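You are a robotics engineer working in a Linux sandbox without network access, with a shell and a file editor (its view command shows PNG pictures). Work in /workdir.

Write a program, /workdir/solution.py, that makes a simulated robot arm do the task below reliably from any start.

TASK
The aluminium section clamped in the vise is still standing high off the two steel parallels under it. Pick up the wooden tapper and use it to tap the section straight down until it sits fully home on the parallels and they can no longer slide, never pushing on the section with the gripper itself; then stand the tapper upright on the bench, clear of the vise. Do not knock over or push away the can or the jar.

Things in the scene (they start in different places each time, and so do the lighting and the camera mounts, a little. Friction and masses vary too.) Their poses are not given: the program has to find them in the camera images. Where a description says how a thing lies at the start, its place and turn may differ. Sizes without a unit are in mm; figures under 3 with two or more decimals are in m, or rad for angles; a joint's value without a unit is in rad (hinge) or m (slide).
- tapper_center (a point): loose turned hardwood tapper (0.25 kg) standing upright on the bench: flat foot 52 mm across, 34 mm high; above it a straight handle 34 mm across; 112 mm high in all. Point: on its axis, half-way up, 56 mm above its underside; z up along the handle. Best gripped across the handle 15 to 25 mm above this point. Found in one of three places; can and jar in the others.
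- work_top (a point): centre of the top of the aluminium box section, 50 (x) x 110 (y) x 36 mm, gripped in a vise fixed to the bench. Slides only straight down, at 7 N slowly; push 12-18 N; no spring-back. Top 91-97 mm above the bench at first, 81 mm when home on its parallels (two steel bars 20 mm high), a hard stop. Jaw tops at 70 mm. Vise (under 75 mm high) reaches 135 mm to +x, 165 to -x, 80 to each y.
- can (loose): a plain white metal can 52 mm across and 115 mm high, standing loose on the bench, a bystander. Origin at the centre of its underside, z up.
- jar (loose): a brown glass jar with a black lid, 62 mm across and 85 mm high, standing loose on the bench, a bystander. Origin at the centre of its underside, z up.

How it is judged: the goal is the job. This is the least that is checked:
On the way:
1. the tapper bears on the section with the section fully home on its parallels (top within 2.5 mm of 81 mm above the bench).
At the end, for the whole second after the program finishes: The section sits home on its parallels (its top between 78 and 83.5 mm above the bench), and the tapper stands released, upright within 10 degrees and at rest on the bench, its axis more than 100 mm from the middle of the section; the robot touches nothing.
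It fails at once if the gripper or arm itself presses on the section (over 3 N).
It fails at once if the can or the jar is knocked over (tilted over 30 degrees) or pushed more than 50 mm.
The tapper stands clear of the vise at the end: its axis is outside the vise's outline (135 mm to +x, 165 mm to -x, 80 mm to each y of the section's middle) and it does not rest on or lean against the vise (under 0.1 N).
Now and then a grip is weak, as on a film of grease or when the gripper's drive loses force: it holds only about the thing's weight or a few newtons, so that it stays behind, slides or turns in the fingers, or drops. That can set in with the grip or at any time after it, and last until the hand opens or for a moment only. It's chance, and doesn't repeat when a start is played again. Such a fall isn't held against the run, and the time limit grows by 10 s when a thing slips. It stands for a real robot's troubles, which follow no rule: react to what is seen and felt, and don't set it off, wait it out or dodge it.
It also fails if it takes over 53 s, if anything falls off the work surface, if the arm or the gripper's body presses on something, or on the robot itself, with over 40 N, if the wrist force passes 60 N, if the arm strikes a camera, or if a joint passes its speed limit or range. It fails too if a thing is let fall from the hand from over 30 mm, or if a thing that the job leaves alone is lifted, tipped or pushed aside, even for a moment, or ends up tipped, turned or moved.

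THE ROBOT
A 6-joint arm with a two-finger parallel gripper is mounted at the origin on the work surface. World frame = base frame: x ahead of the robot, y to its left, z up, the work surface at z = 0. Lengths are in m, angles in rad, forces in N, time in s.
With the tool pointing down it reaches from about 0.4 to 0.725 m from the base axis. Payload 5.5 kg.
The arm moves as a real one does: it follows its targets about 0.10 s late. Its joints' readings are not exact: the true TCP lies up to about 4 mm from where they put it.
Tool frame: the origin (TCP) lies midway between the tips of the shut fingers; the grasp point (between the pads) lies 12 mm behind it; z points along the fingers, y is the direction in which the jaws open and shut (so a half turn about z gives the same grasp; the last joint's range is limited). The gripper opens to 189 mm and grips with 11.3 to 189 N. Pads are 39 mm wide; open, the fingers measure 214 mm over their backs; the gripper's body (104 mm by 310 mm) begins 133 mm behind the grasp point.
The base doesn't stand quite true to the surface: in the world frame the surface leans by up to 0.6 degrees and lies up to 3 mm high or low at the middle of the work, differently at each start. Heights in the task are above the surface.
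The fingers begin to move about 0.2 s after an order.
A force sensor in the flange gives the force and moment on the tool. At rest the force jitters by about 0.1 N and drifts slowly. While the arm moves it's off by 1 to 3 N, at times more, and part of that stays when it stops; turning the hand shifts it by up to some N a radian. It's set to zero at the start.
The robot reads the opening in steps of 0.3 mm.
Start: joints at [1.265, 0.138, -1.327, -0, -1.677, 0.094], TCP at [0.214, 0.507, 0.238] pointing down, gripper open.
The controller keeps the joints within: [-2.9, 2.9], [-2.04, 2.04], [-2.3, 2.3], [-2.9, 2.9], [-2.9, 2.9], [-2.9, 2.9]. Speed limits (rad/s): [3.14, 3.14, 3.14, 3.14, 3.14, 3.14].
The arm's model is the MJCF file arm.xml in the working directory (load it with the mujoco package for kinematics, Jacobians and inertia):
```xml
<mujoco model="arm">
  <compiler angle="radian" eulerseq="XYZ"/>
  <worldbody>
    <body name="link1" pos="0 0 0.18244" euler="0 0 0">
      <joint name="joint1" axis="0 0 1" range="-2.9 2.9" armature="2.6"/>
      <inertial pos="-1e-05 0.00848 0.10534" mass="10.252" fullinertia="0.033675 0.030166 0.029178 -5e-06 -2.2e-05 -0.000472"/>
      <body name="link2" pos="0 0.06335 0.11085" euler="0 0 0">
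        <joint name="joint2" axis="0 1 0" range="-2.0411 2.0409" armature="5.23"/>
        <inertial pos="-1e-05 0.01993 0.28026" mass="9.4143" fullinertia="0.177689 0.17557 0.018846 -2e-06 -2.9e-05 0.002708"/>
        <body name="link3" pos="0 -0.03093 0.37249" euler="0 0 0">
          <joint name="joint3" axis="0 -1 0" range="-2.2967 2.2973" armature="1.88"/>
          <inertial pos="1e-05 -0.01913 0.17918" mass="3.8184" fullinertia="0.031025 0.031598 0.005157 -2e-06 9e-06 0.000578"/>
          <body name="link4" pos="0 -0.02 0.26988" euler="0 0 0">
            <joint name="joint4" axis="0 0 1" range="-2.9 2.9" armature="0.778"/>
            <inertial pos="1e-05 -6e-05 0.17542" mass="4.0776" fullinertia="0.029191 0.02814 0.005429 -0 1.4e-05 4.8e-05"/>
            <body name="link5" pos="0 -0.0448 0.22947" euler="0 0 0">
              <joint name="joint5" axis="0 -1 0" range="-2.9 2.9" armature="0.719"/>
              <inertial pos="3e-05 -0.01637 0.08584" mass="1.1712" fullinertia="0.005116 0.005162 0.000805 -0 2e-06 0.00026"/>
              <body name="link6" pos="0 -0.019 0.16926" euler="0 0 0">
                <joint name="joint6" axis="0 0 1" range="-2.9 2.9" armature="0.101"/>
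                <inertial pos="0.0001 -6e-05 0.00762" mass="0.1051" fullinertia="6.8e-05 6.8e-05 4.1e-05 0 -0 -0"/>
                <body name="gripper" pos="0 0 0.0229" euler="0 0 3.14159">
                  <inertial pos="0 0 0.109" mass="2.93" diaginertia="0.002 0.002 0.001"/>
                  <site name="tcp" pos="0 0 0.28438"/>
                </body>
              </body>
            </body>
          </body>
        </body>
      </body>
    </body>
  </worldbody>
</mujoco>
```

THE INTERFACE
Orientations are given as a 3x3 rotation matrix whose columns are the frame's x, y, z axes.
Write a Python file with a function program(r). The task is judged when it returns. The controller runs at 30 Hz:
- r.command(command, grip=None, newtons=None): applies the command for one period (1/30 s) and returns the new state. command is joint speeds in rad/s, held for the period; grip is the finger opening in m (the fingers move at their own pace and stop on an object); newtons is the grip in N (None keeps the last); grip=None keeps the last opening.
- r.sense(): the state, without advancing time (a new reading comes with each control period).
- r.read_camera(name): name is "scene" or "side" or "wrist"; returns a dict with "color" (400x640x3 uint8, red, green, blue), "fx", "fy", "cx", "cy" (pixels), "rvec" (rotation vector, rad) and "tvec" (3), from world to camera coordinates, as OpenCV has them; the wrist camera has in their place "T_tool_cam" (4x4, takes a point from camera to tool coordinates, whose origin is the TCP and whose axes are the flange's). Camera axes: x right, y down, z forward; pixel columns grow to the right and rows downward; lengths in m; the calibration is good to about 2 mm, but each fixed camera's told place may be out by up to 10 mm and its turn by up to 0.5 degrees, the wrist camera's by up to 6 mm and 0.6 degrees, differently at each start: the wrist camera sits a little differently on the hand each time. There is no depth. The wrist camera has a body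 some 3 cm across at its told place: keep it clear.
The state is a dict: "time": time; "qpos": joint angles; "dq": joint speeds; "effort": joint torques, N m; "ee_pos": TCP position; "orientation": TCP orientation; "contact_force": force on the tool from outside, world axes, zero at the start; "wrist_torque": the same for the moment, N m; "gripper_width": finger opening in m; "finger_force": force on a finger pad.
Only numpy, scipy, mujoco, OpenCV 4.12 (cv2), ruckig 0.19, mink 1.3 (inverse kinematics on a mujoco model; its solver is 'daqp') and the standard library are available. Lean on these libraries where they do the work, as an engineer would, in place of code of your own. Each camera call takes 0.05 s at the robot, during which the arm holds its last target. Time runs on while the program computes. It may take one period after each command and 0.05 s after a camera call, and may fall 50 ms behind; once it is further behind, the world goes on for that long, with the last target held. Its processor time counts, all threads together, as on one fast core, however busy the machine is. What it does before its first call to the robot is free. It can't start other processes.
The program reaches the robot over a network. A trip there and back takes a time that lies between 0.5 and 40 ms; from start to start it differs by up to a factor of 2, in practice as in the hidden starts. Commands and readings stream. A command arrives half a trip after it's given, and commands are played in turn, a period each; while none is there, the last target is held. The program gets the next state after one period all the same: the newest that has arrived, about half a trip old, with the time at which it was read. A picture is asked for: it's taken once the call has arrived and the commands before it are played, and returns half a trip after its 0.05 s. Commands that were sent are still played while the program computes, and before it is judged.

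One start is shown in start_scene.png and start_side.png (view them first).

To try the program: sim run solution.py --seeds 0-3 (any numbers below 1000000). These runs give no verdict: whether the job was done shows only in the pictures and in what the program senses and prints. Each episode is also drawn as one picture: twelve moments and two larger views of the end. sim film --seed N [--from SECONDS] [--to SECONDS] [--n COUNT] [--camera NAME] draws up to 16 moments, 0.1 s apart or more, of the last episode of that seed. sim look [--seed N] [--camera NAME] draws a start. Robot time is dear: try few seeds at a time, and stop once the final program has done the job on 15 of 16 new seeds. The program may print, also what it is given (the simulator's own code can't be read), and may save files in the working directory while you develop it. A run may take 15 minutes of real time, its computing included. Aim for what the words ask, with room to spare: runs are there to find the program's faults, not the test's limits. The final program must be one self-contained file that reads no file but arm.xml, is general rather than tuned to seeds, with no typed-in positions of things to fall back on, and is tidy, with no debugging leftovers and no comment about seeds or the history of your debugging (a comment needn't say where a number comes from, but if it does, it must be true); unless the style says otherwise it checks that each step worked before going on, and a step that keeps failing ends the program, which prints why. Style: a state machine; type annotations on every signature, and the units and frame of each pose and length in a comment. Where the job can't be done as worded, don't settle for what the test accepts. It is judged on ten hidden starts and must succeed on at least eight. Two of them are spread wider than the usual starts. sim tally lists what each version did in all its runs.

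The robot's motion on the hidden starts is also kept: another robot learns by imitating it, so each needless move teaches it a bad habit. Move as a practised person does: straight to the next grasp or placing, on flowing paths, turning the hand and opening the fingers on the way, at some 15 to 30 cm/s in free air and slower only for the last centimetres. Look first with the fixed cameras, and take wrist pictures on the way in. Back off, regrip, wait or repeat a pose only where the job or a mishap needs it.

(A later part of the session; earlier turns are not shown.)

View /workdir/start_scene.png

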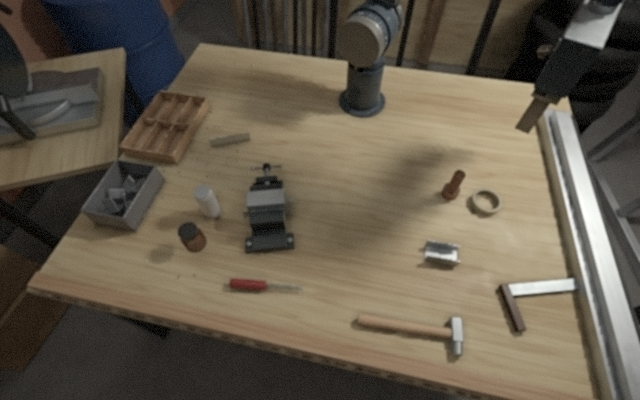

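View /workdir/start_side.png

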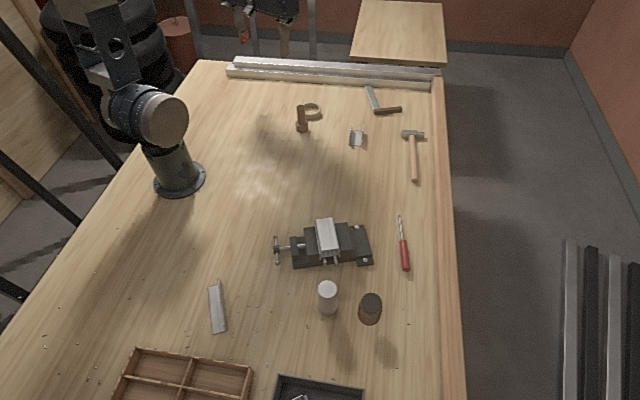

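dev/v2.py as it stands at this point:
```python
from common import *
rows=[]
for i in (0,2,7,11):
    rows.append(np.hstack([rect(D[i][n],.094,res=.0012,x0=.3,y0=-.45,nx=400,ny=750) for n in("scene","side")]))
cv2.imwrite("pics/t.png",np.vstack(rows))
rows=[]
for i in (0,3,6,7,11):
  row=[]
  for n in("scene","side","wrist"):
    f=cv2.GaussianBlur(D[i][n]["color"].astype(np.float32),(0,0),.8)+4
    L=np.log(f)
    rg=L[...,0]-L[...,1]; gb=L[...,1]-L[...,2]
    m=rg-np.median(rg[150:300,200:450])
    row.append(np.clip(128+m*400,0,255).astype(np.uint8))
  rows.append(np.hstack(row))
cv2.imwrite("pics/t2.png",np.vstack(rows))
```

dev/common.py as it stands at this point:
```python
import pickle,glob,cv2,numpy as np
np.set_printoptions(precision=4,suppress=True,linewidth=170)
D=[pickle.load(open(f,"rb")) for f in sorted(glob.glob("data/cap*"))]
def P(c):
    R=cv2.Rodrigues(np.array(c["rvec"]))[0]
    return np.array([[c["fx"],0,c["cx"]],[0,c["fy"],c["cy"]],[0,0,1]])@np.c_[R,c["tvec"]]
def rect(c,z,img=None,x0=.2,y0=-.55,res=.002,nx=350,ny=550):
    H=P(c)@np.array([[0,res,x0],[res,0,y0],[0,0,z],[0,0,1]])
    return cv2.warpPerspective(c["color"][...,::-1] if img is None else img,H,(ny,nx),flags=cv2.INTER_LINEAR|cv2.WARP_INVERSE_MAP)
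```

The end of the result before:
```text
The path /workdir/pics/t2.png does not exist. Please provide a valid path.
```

```bash
cd /workdir; python3 dev/v2.py
```

View /workdir/pics/t.png

View /workdir/pics/t2.png

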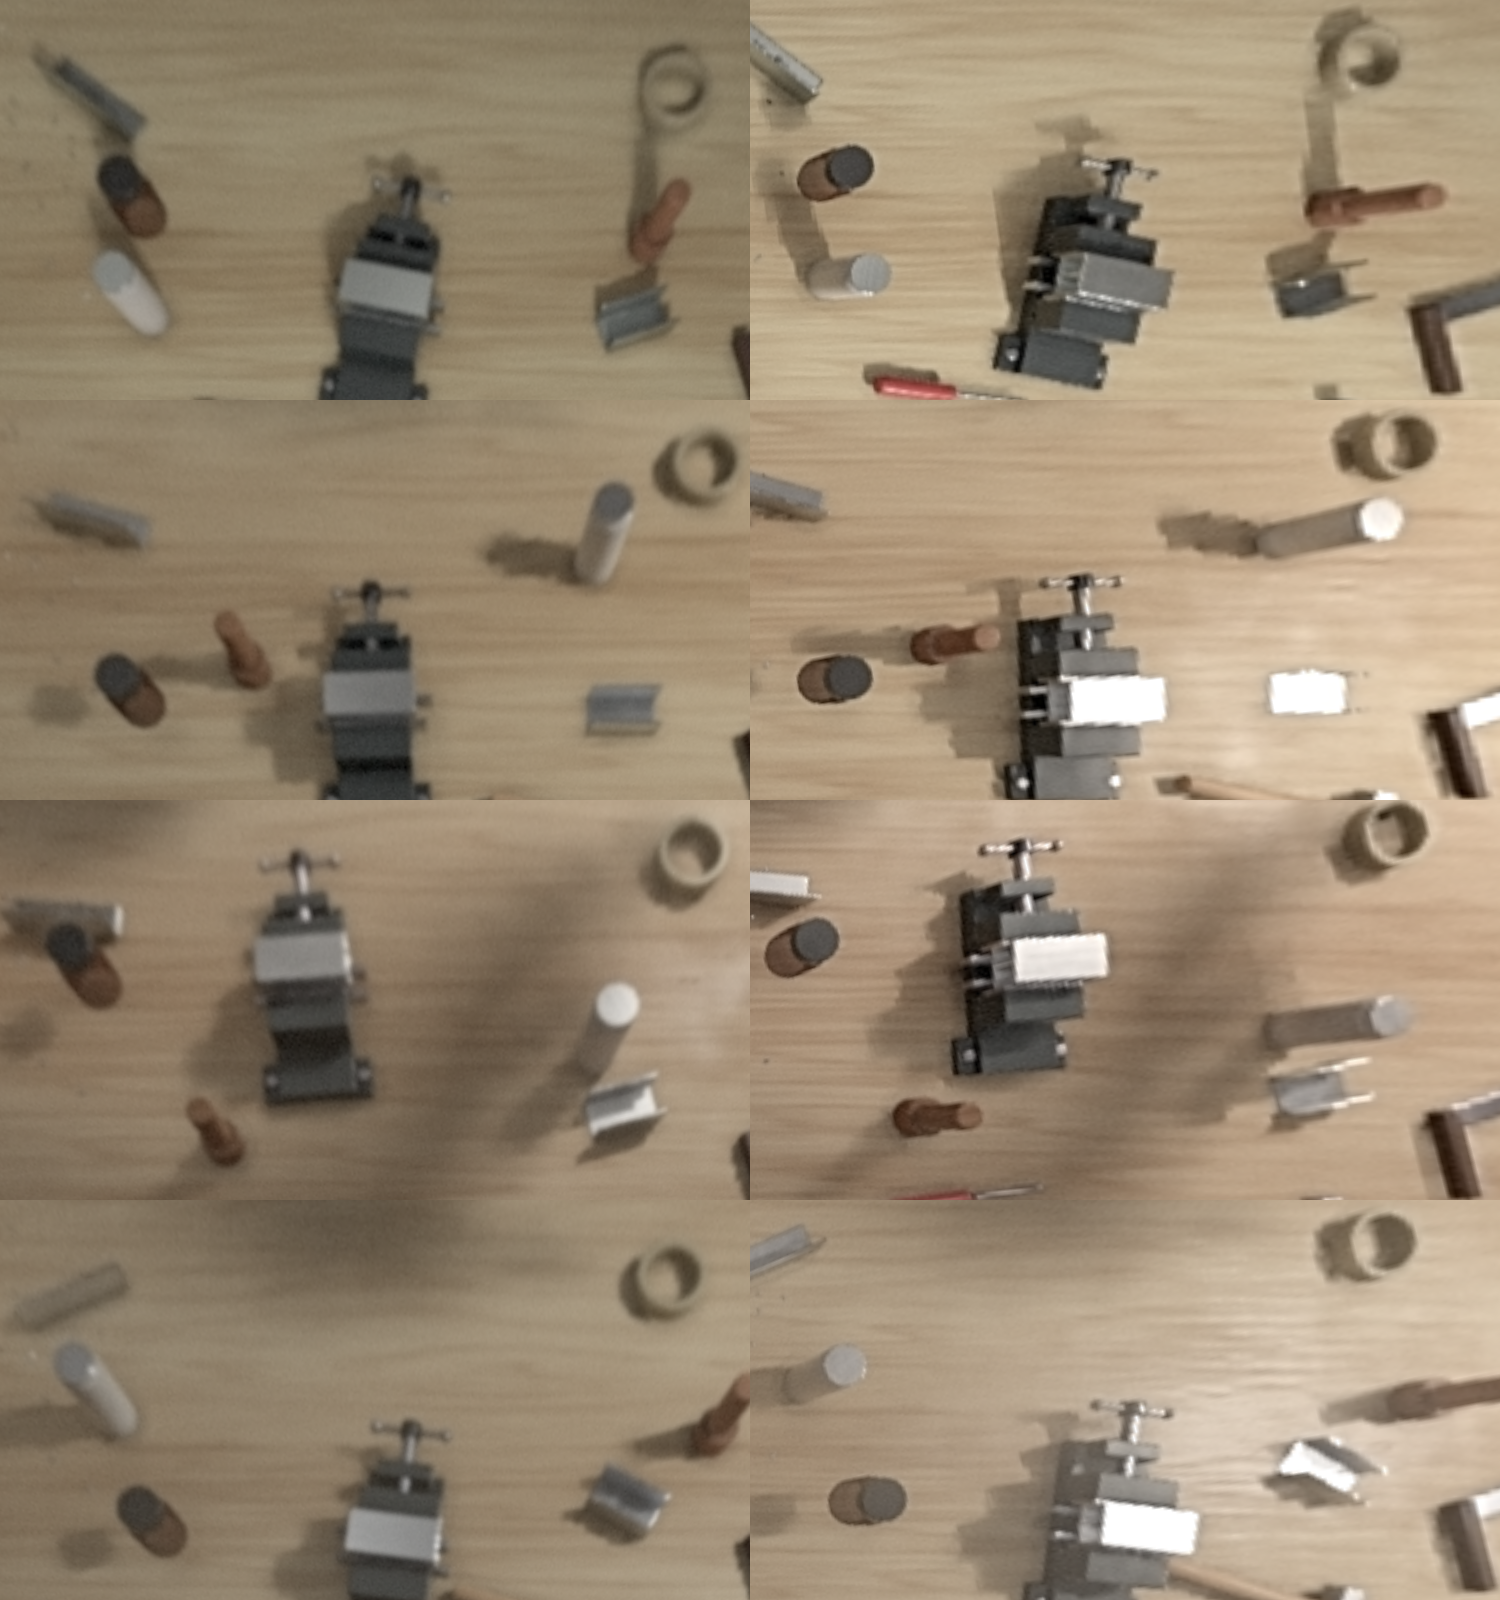

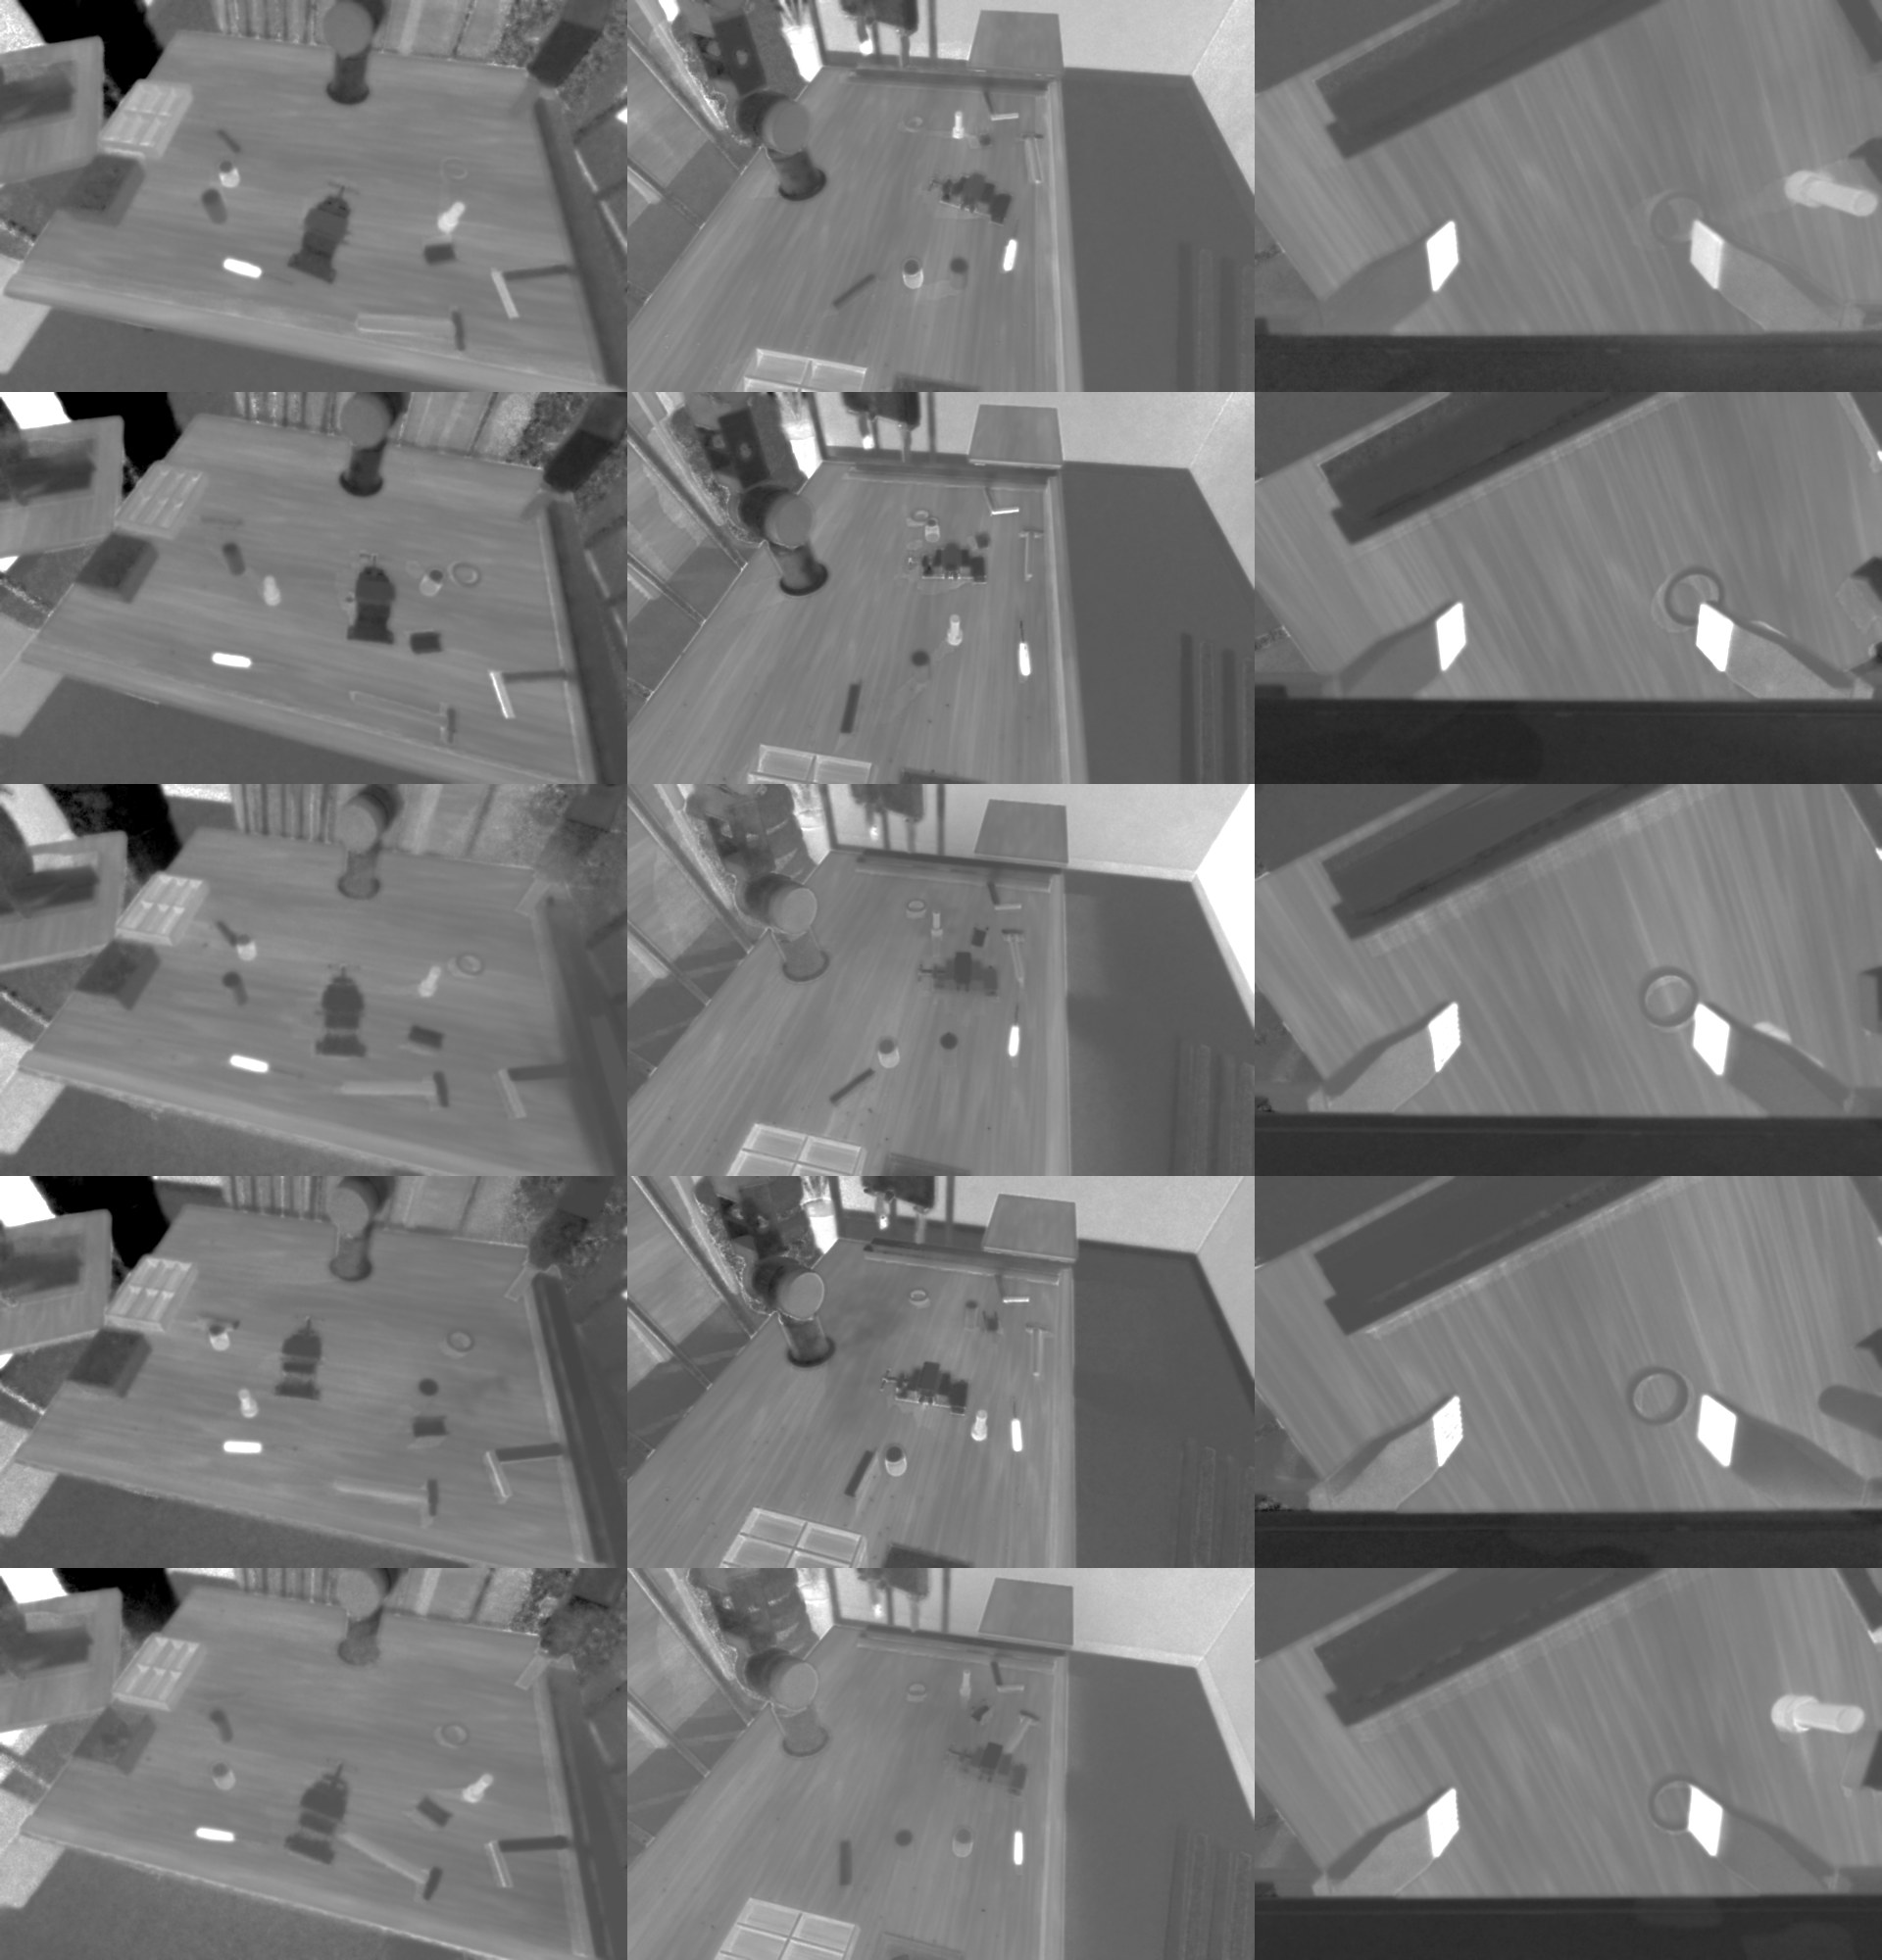

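```bash
cd /workdir; cat > dev/vision.py <<'E'
from __future__ import annotations

import math
from dataclasses import dataclass
from enum import Enum, auto
from typing import Any, Callable, Iterator

import cv2
import mink
import mujoco
import numpy as np
import ruckig
from scipy.spatial.transform import Rotation

Array = np.ndarray
Parts = list[tuple[Array, float]]  # convex solids (corner points, m) with the shade each is drawn in
UP = np.array([0.0, 0.0, 1.0])

# Sizes of the things, m; heights are above the bench or above the thing's own underside.
FOOT_RADIUS, FOOT_HEIGHT = 0.026, 0.034
HANDLE_RADIUS, TAPPER_HEIGHT = 0.017, 0.112
CAN_RADIUS, CAN_HEIGHT = 0.026, 0.115
JAR_RADIUS, JAR_HEIGHT = 0.031, 0.085
SECTION_HALF = (0.025, 0.055)  # half sizes in the vise's x and y
SECTION_START, SECTION_HIGHEST, SECTION_HOME = 0.094, 0.097, 0.081
JAW_TOP, VISE_TOP = 0.070, 0.075
VISE_LOW, VISE_HIGH = np.array([-0.165, -0.080]), np.array([0.135, 0.080])  # outline, vise frame
SEARCH_RADII = (0.28, 0.85)  # m from the base axis: the ring of bench in which things are looked for


# ---------------------------------------------------------------- geometry

def unit(vector: Array) -> Array:
    return vector / np.linalg.norm(vector)


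def turn(axis: Array, angle: float) -> Array:
    """Rotation matrix for `angle` (rad) about the unit vector `axis`."""
    return cv2.Rodrigues(axis * angle)[0]


def heading(angle: float) -> Array:
    """Level unit vector at `angle` (rad) from the world's x axis."""
    return np.array([math.cos(angle), math.sin(angle), 0.0])


@dataclass(frozen=True)
class Pose:
    """A frame: its origin (m) and axes (columns), in the world frame unless said otherwise."""
    pos: Array
    rot: Array

    def apply(self, points: Array) -> Array:
        return points @ self.rot.T + self.pos

    def __matmul__(self, other: Pose) -> Pose:
        return Pose(self.apply(other.pos), self.rot @ other.rot)

    def inverse(self) -> Pose:
        return Pose(-self.rot.T @ self.pos, self.rot.T)

    def shifted(self, offset: Array) -> Pose:
        return Pose(self.pos + offset, self.rot)


def cylinder(radius: float, low: float, high: float) -> Array:
    angles = np.linspace(0.0, 2 * math.pi, 24, endpoint=False)
    return np.array([[radius * math.cos(a), radius * math.sin(a), z] for z in (low, high) for a in angles])


def box(xs: tuple[float, float], half_y: float, zs: tuple[float, float]) -> Array:
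    return np.array([[x, y, z] for x in xs for y in (-half_y, half_y) for z in zs])


# ---------------------------------------------------------------- vision

@dataclass(frozen=True)
class Shape:
    """How a thing looks in one colour cue. Its frame has the origin on the underside, z up."""
    cue: str
    parts: Parts
    middle: float  # m above the origin: roughly the middle of what is seen
    margin: float  # m of surroundings that count in a match


TAPPER = Shape("red", [(cylinder(FOOT_RADIUS, 0, FOOT_HEIGHT), 1.0),
                       (cylinder(HANDLE_RADIUS, FOOT_HEIGHT, TAPPER_HEIGHT), 1.0)], 0.050, 0.016)
JAR = Shape("red", [(cylinder(JAR_RADIUS, 0, 0.070), 1.0), (cylinder(0.028, 0.072, JAR_HEIGHT), -0.6)], 0.025, 0.016)
CAN = Shape("grey", [(cylinder(CAN_RADIUS, 0, CAN_HEIGHT), 0.6), (cylinder(CAN_RADIUS, CAN_HEIGHT, CAN_HEIGHT), 1.0)],
            0.075, 0.016)
SECTION_BOX = box((-SECTION_HALF[0], SECTION_HALF[0]), SECTION_HALF[1], (JAW_TOP, SECTION_START))
JAWS_BOX = box((-0.058, 0.058), 0.045, (0.02, JAW_TOP))
VISE = Shape("grey", [(box((-0.105, 0.135), 0.045, (0, 0.025)), 1.0), (box((0.100, 0.135), 0.068, (0, 0.012)), 1.0),
                      (box((-0.160, -0.058), 0.008, (0.04, 0.056)), 1.0), (JAWS_BOX, 1.0), (SECTION_BOX, 1.0)],
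             0.040, 0.025)
SECTION = Shape("shine", [(SECTION_BOX, 0.6), (SECTION_BOX[1::2], 1.0)], SECTION_START, 0.014)


@dataclass(frozen=True)
class Match:
    pose: Pose
    score: float  # correlation of the drawn shape with the picture, -1 to 1


class View:
    """One picture, turned into colour cues that are zero on the bare bench, lit or shaded."""

    def __init__(self, shot: dict[str, Any], camera: Pose) -> None:
        self.camera = camera
        self.lens = np.array([[shot["fx"], 0, shot["cx"]], [0, shot["fy"], shot["cy"]], [0, 0, 1.0]])
        smooth = cv2.GaussianBlur(np.asarray(shot["color"]).astype(np.float32), (0, 0), 0.8)
        red, green, blue = cv2.split(cv2.log(smooth + 4.0))
        self.clear = np.ones(red.shape, np.uint8)  # 0 where the hand hides the scene
        warmth, redness = red - blue, red - green
        # The bench is the warm-coloured surface that fills most of the middle of every picture.
        middle = np.s_[80:300:4, 160:480:4]
        bench = warmth[middle] > 0.6 * np.percentile(warmth[middle], 75)
        warm_level, red_level, light_level = (float(np.median(c[middle][bench])) for c in (warmth, redness, green))
        self.redness = redness - red_level
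        grey = np.clip(1.4 * (1.0 - warmth / warm_level) - 0.1, 0.0, 1.0)
        self.cues = {"red": np.clip(self.redness, -0.15, 0.25), "grey": grey,
                     "shine": grey * np.clip(green - light_level + 1.0, 0.0, 1.3)}

    def project(self, points: Array) -> Array:
        """Pixels of world points (m)."""
        rays = (points - self.camera.pos) @ self.camera.rot @ self.lens.T
        return rays[..., :2] / np.maximum(rays[..., 2:], 1e-3)

    def ray(self, pixel: Array) -> Array:
        """Unit direction, world frame, in which a pixel looks."""
        return unit(self.camera.rot @ np.linalg.solve(self.lens, [pixel[0], pixel[1], 1.0]))

    def at_height(self, pixel: Array, height: float) -> Array:
        """World point (m) seen at a pixel, given its height."""
        ray = self.ray(pixel)
        return self.camera.pos + ray * (height - self.camera.pos[2]) / ray[2]

    def scale(self, point: Array) -> float:
        """Pixels per metre at a world point."""
        return self.lens[0, 0] / max((point - self.camera.pos) @ self.camera.rot[:, 2], 0.05)

    def draw(self, parts: Parts, pose: Pose, corner: Array, size: Array) -> tuple[Array, Array]:
        """Shades and outline of `parts` in the window of `size` pixels that begins at `corner`."""
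        shades = np.full(size[::-1], 128, np.uint8)
        outline = np.zeros(size[::-1], np.uint8)
        for points, shade in parts:
            hull = cv2.convexHull(np.round((self.project(pose.apply(points)) - corner) * 16).astype(np.int32))
            cv2.fillConvexPoly(shades, hull, round(128 + 120 * shade), cv2.LINE_AA, 4)
            cv2.fillConvexPoly(outline, hull, 1, cv2.LINE_8, 4)
        return cv2.GaussianBlur(shades.astype(np.float32), (0, 0), 1.0), outline

    def hide(self, parts: Parts, pose: Pose) -> None:
        """Leave out of all later matches whatever lies behind `parts`."""
        outline = self.draw(parts, pose, np.zeros(2), np.array(self.clear.shape[::-1]))[1]
        self.clear[cv2.dilate(outline, np.ones((7, 7), np.uint8)) > 0] = 0

    def match(self, shape: Shape, pose: Pose, reach: float) -> Match:
        """Slide `shape` level from `pose`, by up to about `reach` (m), to where it fits the picture best."""
        middle = pose.apply(UP * shape.middle)
        scale = self.scale(middle)
        rim, slide = math.ceil(shape.margin * scale), math.ceil(reach * scale)
        pixels = self.project(pose.apply(np.vstack([points for points, _ in shape.parts])))
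        limit = np.array(self.clear.shape[::-1]) - slide
        low = np.maximum(np.floor(pixels.min(0)).astype(int) - rim, slide)
        high = np.minimum(np.ceil(pixels.max(0)).astype(int) + rim, limit)
        if np.any(high - low < 0.6 * (np.ptp(pixels, axis=0) + 2 * rim)):
            return Match(pose, 0.0)
        drawn, outline = self.draw(shape.parts, pose, low, high - low)
        mask = (cv2.distanceTransform(1 - outline, cv2.DIST_L2, 3) <= rim).astype(np.float32)
        window = np.s_[low[1] - slide:high[1] + slide, low[0] - slide:high[0] + slide]
        scores = masked_correlation(self.cues[shape.cue][window], self.clear[window].astype(np.float32),
                                    (drawn - 128) / 120, mask)
        row, column = np.unravel_index(np.argmax(scores), scores.shape)
        shift = np.array([peak(scores[row], column), peak(scores[:, column], row)]) - slide
        found = self.at_height(self.project(middle) + shift, middle[2])
        return Match(pose.shifted(found - middle), float(scores[row, column]))

    def blobs(self, cue: str, level: float, height: float, least_area: float) -> list[Array]:
        """World points (m, z = 0) under the patches in reach where a cue passes `level`, largest first."""
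        patches = cv2.morphologyEx((self.cues[cue] > level).astype(np.uint8) & self.clear, cv2.MORPH_OPEN,
                                   np.ones((3, 3), np.uint8))
        _, _, stats, centres = cv2.connectedComponentsWithStats(patches)
        found = []
        for area, centre in zip(stats[1:, cv2.CC_STAT_AREA], centres[1:]):
            point = self.at_height(centre, height)
            size = area / self.scale(point) ** 2  # m^2
            if size > least_area and point[0] > 0 and SEARCH_RADII[0] < math.hypot(*point[:2]) < SEARCH_RADII[1]:
                found.append((size, point * [1, 1, 0]))
        return [point for _, point in sorted(found, key=lambda item: -item[0])]


def masked_correlation(image: Array, clear: Array, template: Array, mask: Array) -> Array:
    """Normalised correlation for every shift, over the pixels that are both `clear` and in `mask`."""
    def total(a: Array, b: Array) -> Array:
        return cv2.matchTemplate(a, b, cv2.TM_CCORR)

    seen, drawn = image * clear, template * mask
    count = np.maximum(total(clear, mask), 1.0)
    seen_sum, drawn_sum = total(seen, mask), total(clear, drawn)
    shared = total(seen, drawn) - seen_sum * drawn_sum / count
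    seen_spread = total(seen * image, mask) - seen_sum ** 2 / count + 0.02 ** 2 * count
    drawn_spread = total(clear, drawn * template) - drawn_sum ** 2 / count + 0.02 ** 2 * count
    return np.where(count > 0.3 * mask.sum(), shared / np.sqrt(np.maximum(seen_spread * drawn_spread, 1e-9)), 0.0)


def peak(values: Array, index: int) -> float:
    """Sub-sample place of the maximum at `index`."""
    if not 0 < index < len(values) - 1:
        return float(index)
    before, top, after = values[index - 1:index + 2]
    return index + 0.5 * float((before - after) / min(before - 2 * top + after, -1e-9))


def match_in_all(views: list[View], shape: Shape, pose: Pose, reach: float) -> Match:
    """Mean of the views' own matches; views that disagree on the place lower the score."""
    matches = [view.match(shape, pose, reach) for view in views]
    places = np.array([m.pose.pos for m in matches])
    scatter = float(np.linalg.norm(places - places.mean(0), axis=1).max())  # m
    return Match(Pose(places.mean(0), pose.rot),
                 float(np.mean([m.score for m in matches])) - 10 * max(scatter - 0.012, 0.0))


def best(matches: Iterator[Match] | list[Match]) -> Match:
    return max(matches, key=lambda m: m.score, default=Match(Pose(np.zeros(3), np.eye(3)), 0.0))


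def find_standing(views: list[View], shape: Shape, level: float, taken: list[Array]) -> Match:
    """The best place for an upright round thing, away from the `taken` world points (m)."""
    places: list[Array] = []
    for view in views:
        for place in view.blobs(shape.cue, level, shape.middle, 0.0006):
            if all(np.linalg.norm(place - other) > 0.02 for other in places):
                places.append(place)
    matches = [match_in_all(views, shape, Pose(place, np.eye(3)), 0.03) for place in places]
    rough = best([m for m in matches if all(np.linalg.norm(m.pose.pos - other) > 0.05 for other in taken)])
    return match_in_all(views, shape, rough.pose, 0.02) if rough.score > 0 else rough


def match_turned(views: list[View], shape: Shape, pose: Pose, angles: Array, reach: float) -> Match:
    """The best match over further turns (rad) about the vertical through the shape's middle."""
    middle = pose.apply(UP * shape.middle)
    turns = [turn(UP, angle) for angle in angles]
    return best(match_in_all(views, shape, Pose(middle + t @ (pose.pos - middle), t @ pose.rot), reach) for t in turns)


def find_vise(views: list[View]) -> Match:
    """The vise's frame: on the bench under the middle of the section, x away from the screw."""
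    places = [place for view in views for place in view.blobs("grey", 0.6, VISE.middle, 0.012)]
    rough = best(match_turned(views[:1], VISE, Pose(place, np.eye(3)), np.radians(np.arange(0, 360, 20)), 0.05)
                 for place in places)
    return match_turned(views, VISE, rough.pose, np.radians(np.arange(-12, 13, 3)), 0.025)


def fixed_view(shot: dict[str, Any]) -> View:
    world_in_camera = Pose(np.ravel(shot["tvec"]), cv2.Rodrigues(np.asarray(shot["rvec"], float))[0])
    return View(shot, world_in_camera.inverse())
E
cat > dev/t1.py <<'E'
from common import *
from vision import *
import time
cv2.setNumThreads(1)
tiles=[]
def over(d,n,v,items):
    im=cv2.resize(d[n]["color"][...,::-1],None,fx=2,fy=2,interpolation=cv2.INTER_CUBIC)
    for sh,m in items:
        for pts,_ in sh.parts:
            h=cv2.convexHull(np.round((v.project(m.pose.apply(pts))*2+.5)).astype(np.int32)); cv2.polylines(im,[h],True,(0,255,0),1)
    return im
for i,d in enumerate(D):
    t=time.process_time()
    vs=[fixed_view(d[n]) for n in("scene","side")]
    t1=time.process_time();vi=find_vise(vs);t2=time.process_time()
    se=match_in_all(vs,SECTION,vi.pose,.02)
    ta=find_standing(vs,TAPPER,.08,[]); ja=find_standing(vs,JAR,.08,[ta.pose.pos]); ca=find_standing(vs,CAN,.5,[ta.pose.pos,ja.pose.pos,vi.pose.pos])
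    print(i,f"t {t1-t:.2f} {t2-t1:.2f} {time.process_time()-t2:.2f}",*[f"{n} {m.pose.pos[:2].round(3)} {m.score:.2f}" for n,m in zip("vise sec tap jar can".split(),(vi,se,ta,ja,ca))],round(np.degrees(np.arctan2(vi.pose.rot[1,0],vi.pose.rot[0,0]))))
    print("    diff",[(1e3*(vs[0].match(s,m.pose,.02).pose.pos-vs[1].match(s,m.pose,.02).pose.pos))[:2].round(0) for s,m in((VISE,vi),(SECTION,se),(TAPPER,ta),(JAR,ja),(CAN,ca))], "tapper as jar %.2f jar as tapper %.2f, 2nd tapper %.2f"%(match_in_all(vs,JAR,ta.pose,.03).score,match_in_all(vs,TAPPER,ja.pose,.03).score,find_standing(vs,TAPPER,.08,[ta.pose.pos]).score))
    if i in (0,5,7,11):
        it=[(VISE,vi),(SECTION,se),(TAPPER,ta),(JAR,ja),(CAN,ca)]
        tiles.append(np.hstack([over(d,"scene",vs[0],it)[220:660,330:1050],over(d,"side",vs[1],it)[200:640,450:900]]))
cv2.imwrite("pics/t.png",np.vstack(tiles))
E
python3 dev/t1.py
```

View /workdir/pics/t.png

```text
0 t 0.02 0.49 0.18 vise [0.633 0.012] 0.87 sec [0.643 0.003] 0.91 tap [0.541 0.35 ] 0.87 jar [ 0.497 -0.317] 0.87 can [ 0.636 -0.311] 0.87 -11
    diff [array([-6.,  5.]), array([ 4., 21.]), array([ 4., 12.]), array([ 3., -4.]), array([ 8., 15.])] tapper as jar 0.27 jar as tapper 0.27, 2nd tapper 0.60
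1 t 0.01 0.42 0.16 vise [ 0.475 -0.049] 0.85 sec [ 0.485 -0.054] 0.91 tap [0.512 0.232] 0.83 jar [ 0.652 -0.32 ] 0.80 can [ 0.414 -0.309] 0.84 -6
    diff [array([-15., -12.]), array([-8.,  1.]), array([-10.,   4.]), array([-11., -14.]), array([-10.,   0.])] tapper as jar 0.19 jar as tapper 0.10, 2nd tapper 0.66
2 t 0.01 0.45 0.17 vise [ 0.647 -0.002] 0.86 sec [ 0.655 -0.007] 0.91 tap [ 0.582 -0.176] 0.85 jar [ 0.624 -0.319] 0.84 can [0.445 0.283] 0.74 0
    diff [array([-23., -10.]), array([-10.,  -0.]), array([-10.,   8.]), array([-15.,  -4.]), array([-5., -0.])] tapper as jar 0.16 jar as tapper -0.03, 2nd tapper 0.32
3 t 0.01 0.44 0.17 vise [0.522 0.128] 0.86 sec [0.535 0.116] 0.92 tap [ 0.589 -0.181] 0.84 jar [0.422 0.303] 0.75 can [ 0.514 -0.324] 0.86 6
    diff [array([ -6., -21.]), array([-1.,  4.]), array([ 8., -1.]), array([ -1., -26.]), array([ 7., -2.])] tapper as jar 0.13 jar as tapper 0.28, 2nd tapper 0.56
4 t 0.01 0.52 0.21 vise [ 0.604 -0.104] 0.88 sec [ 0.612 -0.108] 0.90 tap [ 0.431 -0.285] 0.81 jar [ 0.598 -0.288] 0.87 can [0.478 0.295] 0.63 0
    diff [array([-12.,  -2.]), array([-4.,  9.]), array([ 1., 14.]), array([-5., -2.]), array([-1.,  7.])] tapper as jar 0.24 jar as tapper 0.10, 2nd tapper 0.32
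5 t 0.01 0.44 0.14 vise [ 0.546 -0.02 ] 0.85 sec [ 0.553 -0.025] 0.89 tap [ 0.554 -0.256] 0.84 jar [0.459 0.34 ] 0.80 can [ 0.668 -0.279] 0.82 -26
    diff [array([-10.,  -9.]), array([-1.,  5.]), array([-2.,  2.]), array([-12.,  -9.]), array([-3.,  1.])] tapper as jar 0.15 jar as tapper 0.32, 2nd tapper 0.34
6 t 0.01 0.45 0.20 vise [0.591 0.03 ] 0.89 sec [0.599 0.026] 0.86 tap [0.456 0.26 ] 0.73 jar [ 0.429 -0.322] 0.84 can [ 0.611 -0.288] 0.83 9
    diff [array([3., 1.]), array([11., 12.]), array([13., 26.]), array([ 9., -1.]), array([11.,  9.])] tapper as jar 0.24 jar as tapper 0.24, 2nd tapper 0.57
7 t 0.01 0.44 0.22 vise [ 0.478 -0.079] 0.85 sec [ 0.486 -0.083] 0.90 tap [ 0.68  -0.203] 0.85 jar [ 0.46  -0.368] 0.88 can [0.556 0.29 ] 0.73 3
    diff [array([-10., -18.]), array([-6., -7.]), array([ 0., -4.]), array([ -5., -20.]), array([-5., -6.])] tapper as jar 0.09 jar as tapper 0.12, 2nd tapper 0.58
8 t 0.01 0.47 0.23 vise [0.636 0.065] 0.87 sec [0.643 0.059] 0.88 tap [0.429 0.237] 0.75 jar [ 0.648 -0.285] 0.83 can [ 0.505 -0.277] 0.83 9
    diff [array([-10., -14.]), array([-3., -2.]), array([-0., 15.]), array([-9., -9.]), array([-4.,  3.])] tapper as jar 0.26 jar as tapper 0.03, 2nd tapper 0.33
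9 t 0.01 0.46 0.16 vise [ 0.666 -0.101] 0.83 sec [ 0.675 -0.105] 0.93 tap [0.351 0.329] 0.83 jar [ 0.489 -0.299] 0.81 can [ 0.604 -0.328] 0.82 14
    diff [array([ -7., -11.]), array([0., 5.]), array([5., 0.]), array([-5., -9.]), array([3., 8.])] tapper as jar 0.33 jar as tapper 0.37, 2nd tapper 0.37
10 t 0.01 0.48 0.19 vise [0.633 0.093] 0.86 sec [0.642 0.084] 0.92 tap [0.439 0.202] 0.87 jar [ 0.427 -0.317] 0.83 can [ 0.648 -0.233] 0.85 0
    diff [array([  5., -16.]), array([12.,  2.]), array([23., -1.]), array([  7., -15.]), array([13., -3.])] tapper as jar 0.26 jar as tapper 0.33, 2nd tapper 0.54
11 t 0.01 0.48 0.17 vise [0.687 0.032] 0.86 sec [0.695 0.025] 0.91 tap [0.532 0.442] 0.81 jar [ 0.658 -0.285] 0.76 can [ 0.504 -0.347] 0.82 -9
    diff [array([  3., -17.]), array([ 7., -5.]), array([ 11., -11.]), array([  2., -15.]), array([ 5., -2.])] tapper as jar 0.35 jar as tapper 0.11, 2nd tapper 0.30
12 t 0.01 0.31 0.17 vise [0.462 0.063] 0.82 sec [0.475 0.055] 0.90 tap [ 0.522 -0.178] 0.82 jar [0.449 0.335] 0.78 can [ 0.508 -0.271] 0.83 -11
    diff [array([-14., -22.]), array([-4., -6.]), array([-5., -9.]), array([ -8., -19.]), array([-3., -3.])] tapper as jar 0.06 jar as tapper 0.39, 2nd tapper 0.54
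13 t 0.01 0.47 0.19 vise [ 0.631 -0.003] 0.87 sec [ 0.639 -0.01 ] 0.92 tap [ 0.43  -0.362] 0.84 jar [ 0.59 -0.29] 0.82 can [0.515 0.255] 0.78 -14
    diff [array([ -7., -11.]), array([ 2., -0.]), array([9., 4.]), array([ -1., -10.]), array([ 8., -3.])] tapper as jar 0.22 jar as tapper 0.03, 2nd tapper 0.32
```

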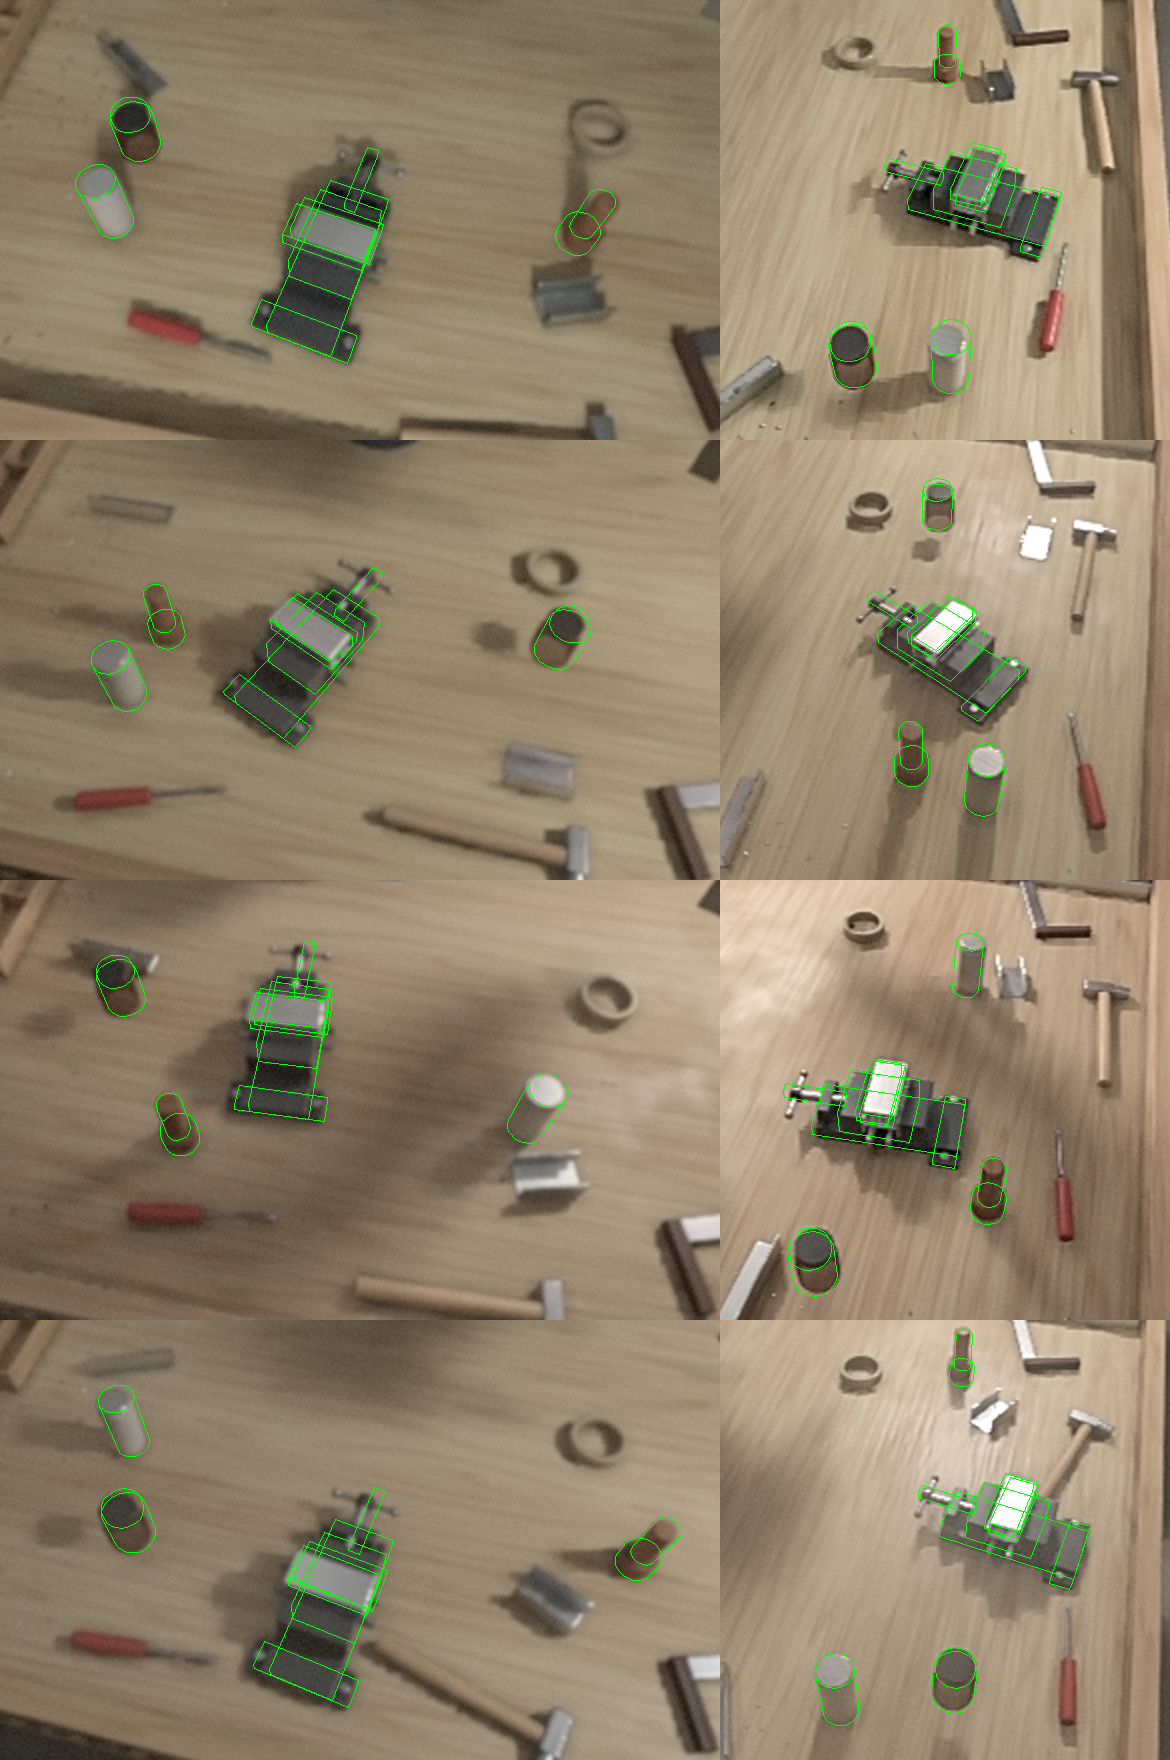

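```bash
cd /workdir; cat > dev/t2.py <<'E'
from common import *
from vision import *
tiles=[];C=[]
for i,d in enumerate(D):
    T=np.array(d["wrist"]["T_tool_cam"]); v=View(d["wrist"],Pose(T[:3,3],T[:3,:3]))
    n,lab,st,c=cv2.connectedComponentsWithStats((v.redness>.2).astype(np.uint8))
    out=[]
    for k in range(1,n):
        if st[k,4]>300: out.append((c[k].round(1),int(st[k,4]),np.percentile(v.redness[lab==k],[10,50,90]).round(2)))
    print(i,T[:3,3],*out)
    vs=[fixed_view(d[n]) for n in("scene","side")]
    ta=find_standing(vs,TAPPER,.08,[]); t2=find_standing(vs,TAPPER,.08,[ta.pose.pos])
    for w in vs:
        o=[]
        for t in(ta,t2):
            m=w.match(TAPPER,t.pose,.02); ol=w.draw(TAPPER.parts,m.pose,np.zeros(2),np.array([640,400]))[1]
            o.append(np.percentile(w.redness[ol>0],[50,90]).round(2))
        print("     ",*o,t2.pose.pos.round(2))
    if i<4:
        im=d["wrist"]["color"][...,::-1]
        tiles.append(cv2.resize(np.hstack([im[200:320,150:240],im[200:320,420:510]]),None,fx=4,fy=4,interpolation=cv2.INTER_CUBIC))
cv2.imwrite("pics/t.png",np.vstack([np.hstack(tiles[:2]),np.hstack(tiles[2:])]))
for p in([0,.0942,0],[0,-.0942,0],[.0195,.0942,0],[-.0195,.0942,0],[.0195,.0942,-.024],[-.0195,.0942,-.024]): print(p,v.project(np.array(p)))
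E
python3 dev/t2.py
```

View /workdir/pics/t.png

```text
0 [ 0.0928 -0.0079 -0.2466] (array([191.2, 259.5]), 1496, array([0.32, 0.56, 0.61])) (array([461.1, 258. ]), 1382, array([0.23, 0.25, 0.27]))
      [0.18 0.22] [0.17 0.67] [ 0.78 -0.21  0.  ]
      [0.16 0.26] [0.23 0.56] [ 0.78 -0.21  0.  ]
1 [ 0.0928 -0.008  -0.2466] (array([468.9, 259.9]), 1848, array([0.33, 0.62, 0.69])) (array([197.5, 261.1]), 1373, array([0.31, 0.47, 0.79])) (array([594.1, 278.3]), 1387, array([0.2 , 0.22, 0.24]))
      [0.13 0.17] [0.19 0.46] [ 0.8  -0.19  0.  ]
      [0.12 0.31] [0.2  0.53] [ 0.8  -0.19  0.  ]
2 [ 0.0928 -0.0079 -0.2466] (array([199. , 259.6]), 1432, array([0.3 , 0.48, 0.56])) (array([468.6, 261.6]), 1745, array([0.3 , 0.39, 0.53]))
      [0.14 0.21] [0.11 0.15] [ 0.32 -0.6   0.  ]
      [0.17 0.3 ] [0.11 0.2 ] [ 0.32 -0.6   0.  ]
3 [ 0.0928 -0.0079 -0.2466] (array([199.8, 247.8]), 1380, array([0.31, 0.51, 0.57])) (array([468.6, 248.7]), 1734, array([0.34, 0.88, 0.98]))
      [0.11 0.15] [0.09 0.62] [ 0.81 -0.25  0.  ]
      [0.11 0.19] [0.2  0.52] [ 0.81 -0.25  0.  ]
4 [ 0.0928 -0.0079 -0.2466] (array([194. , 257.3]), 1521, array([0.3 , 0.46, 0.58])) (array([468.8, 256.6]), 1886, array([0.33, 0.6 , 0.67]))
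      [0.12 0.18] [0.07 0.11] [ 0.22 -0.62 -0.  ]
      [0.12 0.2 ] [0.08 0.15] [ 0.22 -0.62 -0.  ]
5 [ 0.0928 -0.0079 -0.2466] (array([465.1, 251. ]), 1671, array([0.29, 0.51, 0.57])) (array([198.2, 252.6]), 1370, array([0.29, 0.47, 0.62]))
      [0.13 0.16] [0.1  0.15] [ 0.3  -0.62  0.  ]
      [0.11 0.15] [0.13 0.18] [ 0.3  -0.62  0.  ]
6 [ 0.0928 -0.0079 -0.2466] (array([193.7, 256.4]), 1412, array([0.29, 0.41, 0.55])) (array([465.1, 259. ]), 1809, array([0.31, 0.51, 0.57]))
      [0.1  0.14] [0.12 0.48] [ 0.8  -0.21 -0.  ]
      [0.02 0.07] [0.2  0.41] [ 0.8  -0.21 -0.  ]
7 [ 0.0928 -0.0079 -0.2466] (array([196.4, 258.6]), 1396, array([0.29, 0.4 , 0.52])) (array([471.1, 258.3]), 1894, array([0.32, 0.54, 0.56]))
      [0.11 0.21] [0.13 0.51] [ 0.8  -0.21  0.  ]
      [0.16 0.24] [0.23 0.5 ] [ 0.8  -0.21  0.  ]
8 [ 0.0928 -0.0079 -0.2466] (array([466.5, 256.6]), 1751, array([0.33, 0.63, 0.67])) (array([193.7, 257.6]), 1443, array([0.32, 0.65, 1.06]))
      [0.07 0.11] [0.06 0.12] [ 0.3  -0.61  0.  ]
      [0.04 0.09] [0.1  0.19] [ 0.3  -0.61  0.  ]
9 [ 0.0928 -0.0079 -0.2466] (array([199.8, 255.2]), 1390, array([0.28, 0.42, 0.46])) (array([471.5, 254.5]), 1710, array([0.25, 0.3 , 0.35]))
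      [0.14 0.19] [0.08 0.15] [ 0.5 -0.3  0. ]
      [0.1  0.14] [0.03 0.09] [ 0.5 -0.3  0. ]
10 [ 0.0928 -0.0079 -0.2466] (array([193.5, 254.9]), 1537, array([0.32, 0.56, 0.6 ])) (array([468.8, 254.7]), 1808, array([0.3 , 0.41, 0.55]))
      [0.12 0.15] [0.17 0.65] [ 0.82 -0.23  0.  ]
      [0.17 0.29] [0.17 0.52] [ 0.82 -0.23  0.  ]
11 [ 0.0928 -0.0079 -0.2466] (array([561.8, 154.1]), 346, array([0.2 , 0.21, 0.25])) (array([459.2, 257.4]), 1630, array([0.31, 0.46, 0.54])) (array([191.6, 259.1]), 1471, array([0.3 , 0.43, 0.55]))
      [0.13 0.18] [0.09 0.12] [ 0.4 -0.6  0. ]
      [0.05 0.09] [0.09 0.13] [ 0.4 -0.6  0. ]
12 [ 0.0928 -0.0079 -0.2466] (array([201.9, 260. ]), 1398, array([0.3 , 0.51, 0.58])) (array([471. , 261.7]), 1884, array([0.32, 0.92, 1.12]))
      [0.14 0.22] [0.13 0.57] [ 0.79 -0.23  0.  ]
      [0.09 0.13] [0.15 0.33] [ 0.79 -0.23  0.  ]
13 [ 0.0928 -0.0079 -0.2466] (array([200.7, 255.7]), 1402, array([0.3 , 0.45, 0.48])) (array([474.4, 256.4]), 1723, array([0.27, 0.32, 0.39]))
      [0.13 0.17] [0.06 0.09] [ 0.3  -0.61  0.  ]
      [0.12 0.2 ] [0.07 0.15] [ 0.3  -0.61  0.  ]
[0, 0.0942, 0] [447.494 240.153]
[0, -0.0942, 0] [211.9211 240.2517]
[0.0195, 0.0942, 0] [449.9633 216.7712]
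[-0.0195, 0.0942, 0] [445.117  262.6608]
[0.0195, 0.0942, -0.024] [462.8713 226.35  ]
[-0.0195, 0.0942, -0.024] [457.0359 276.2109]
```

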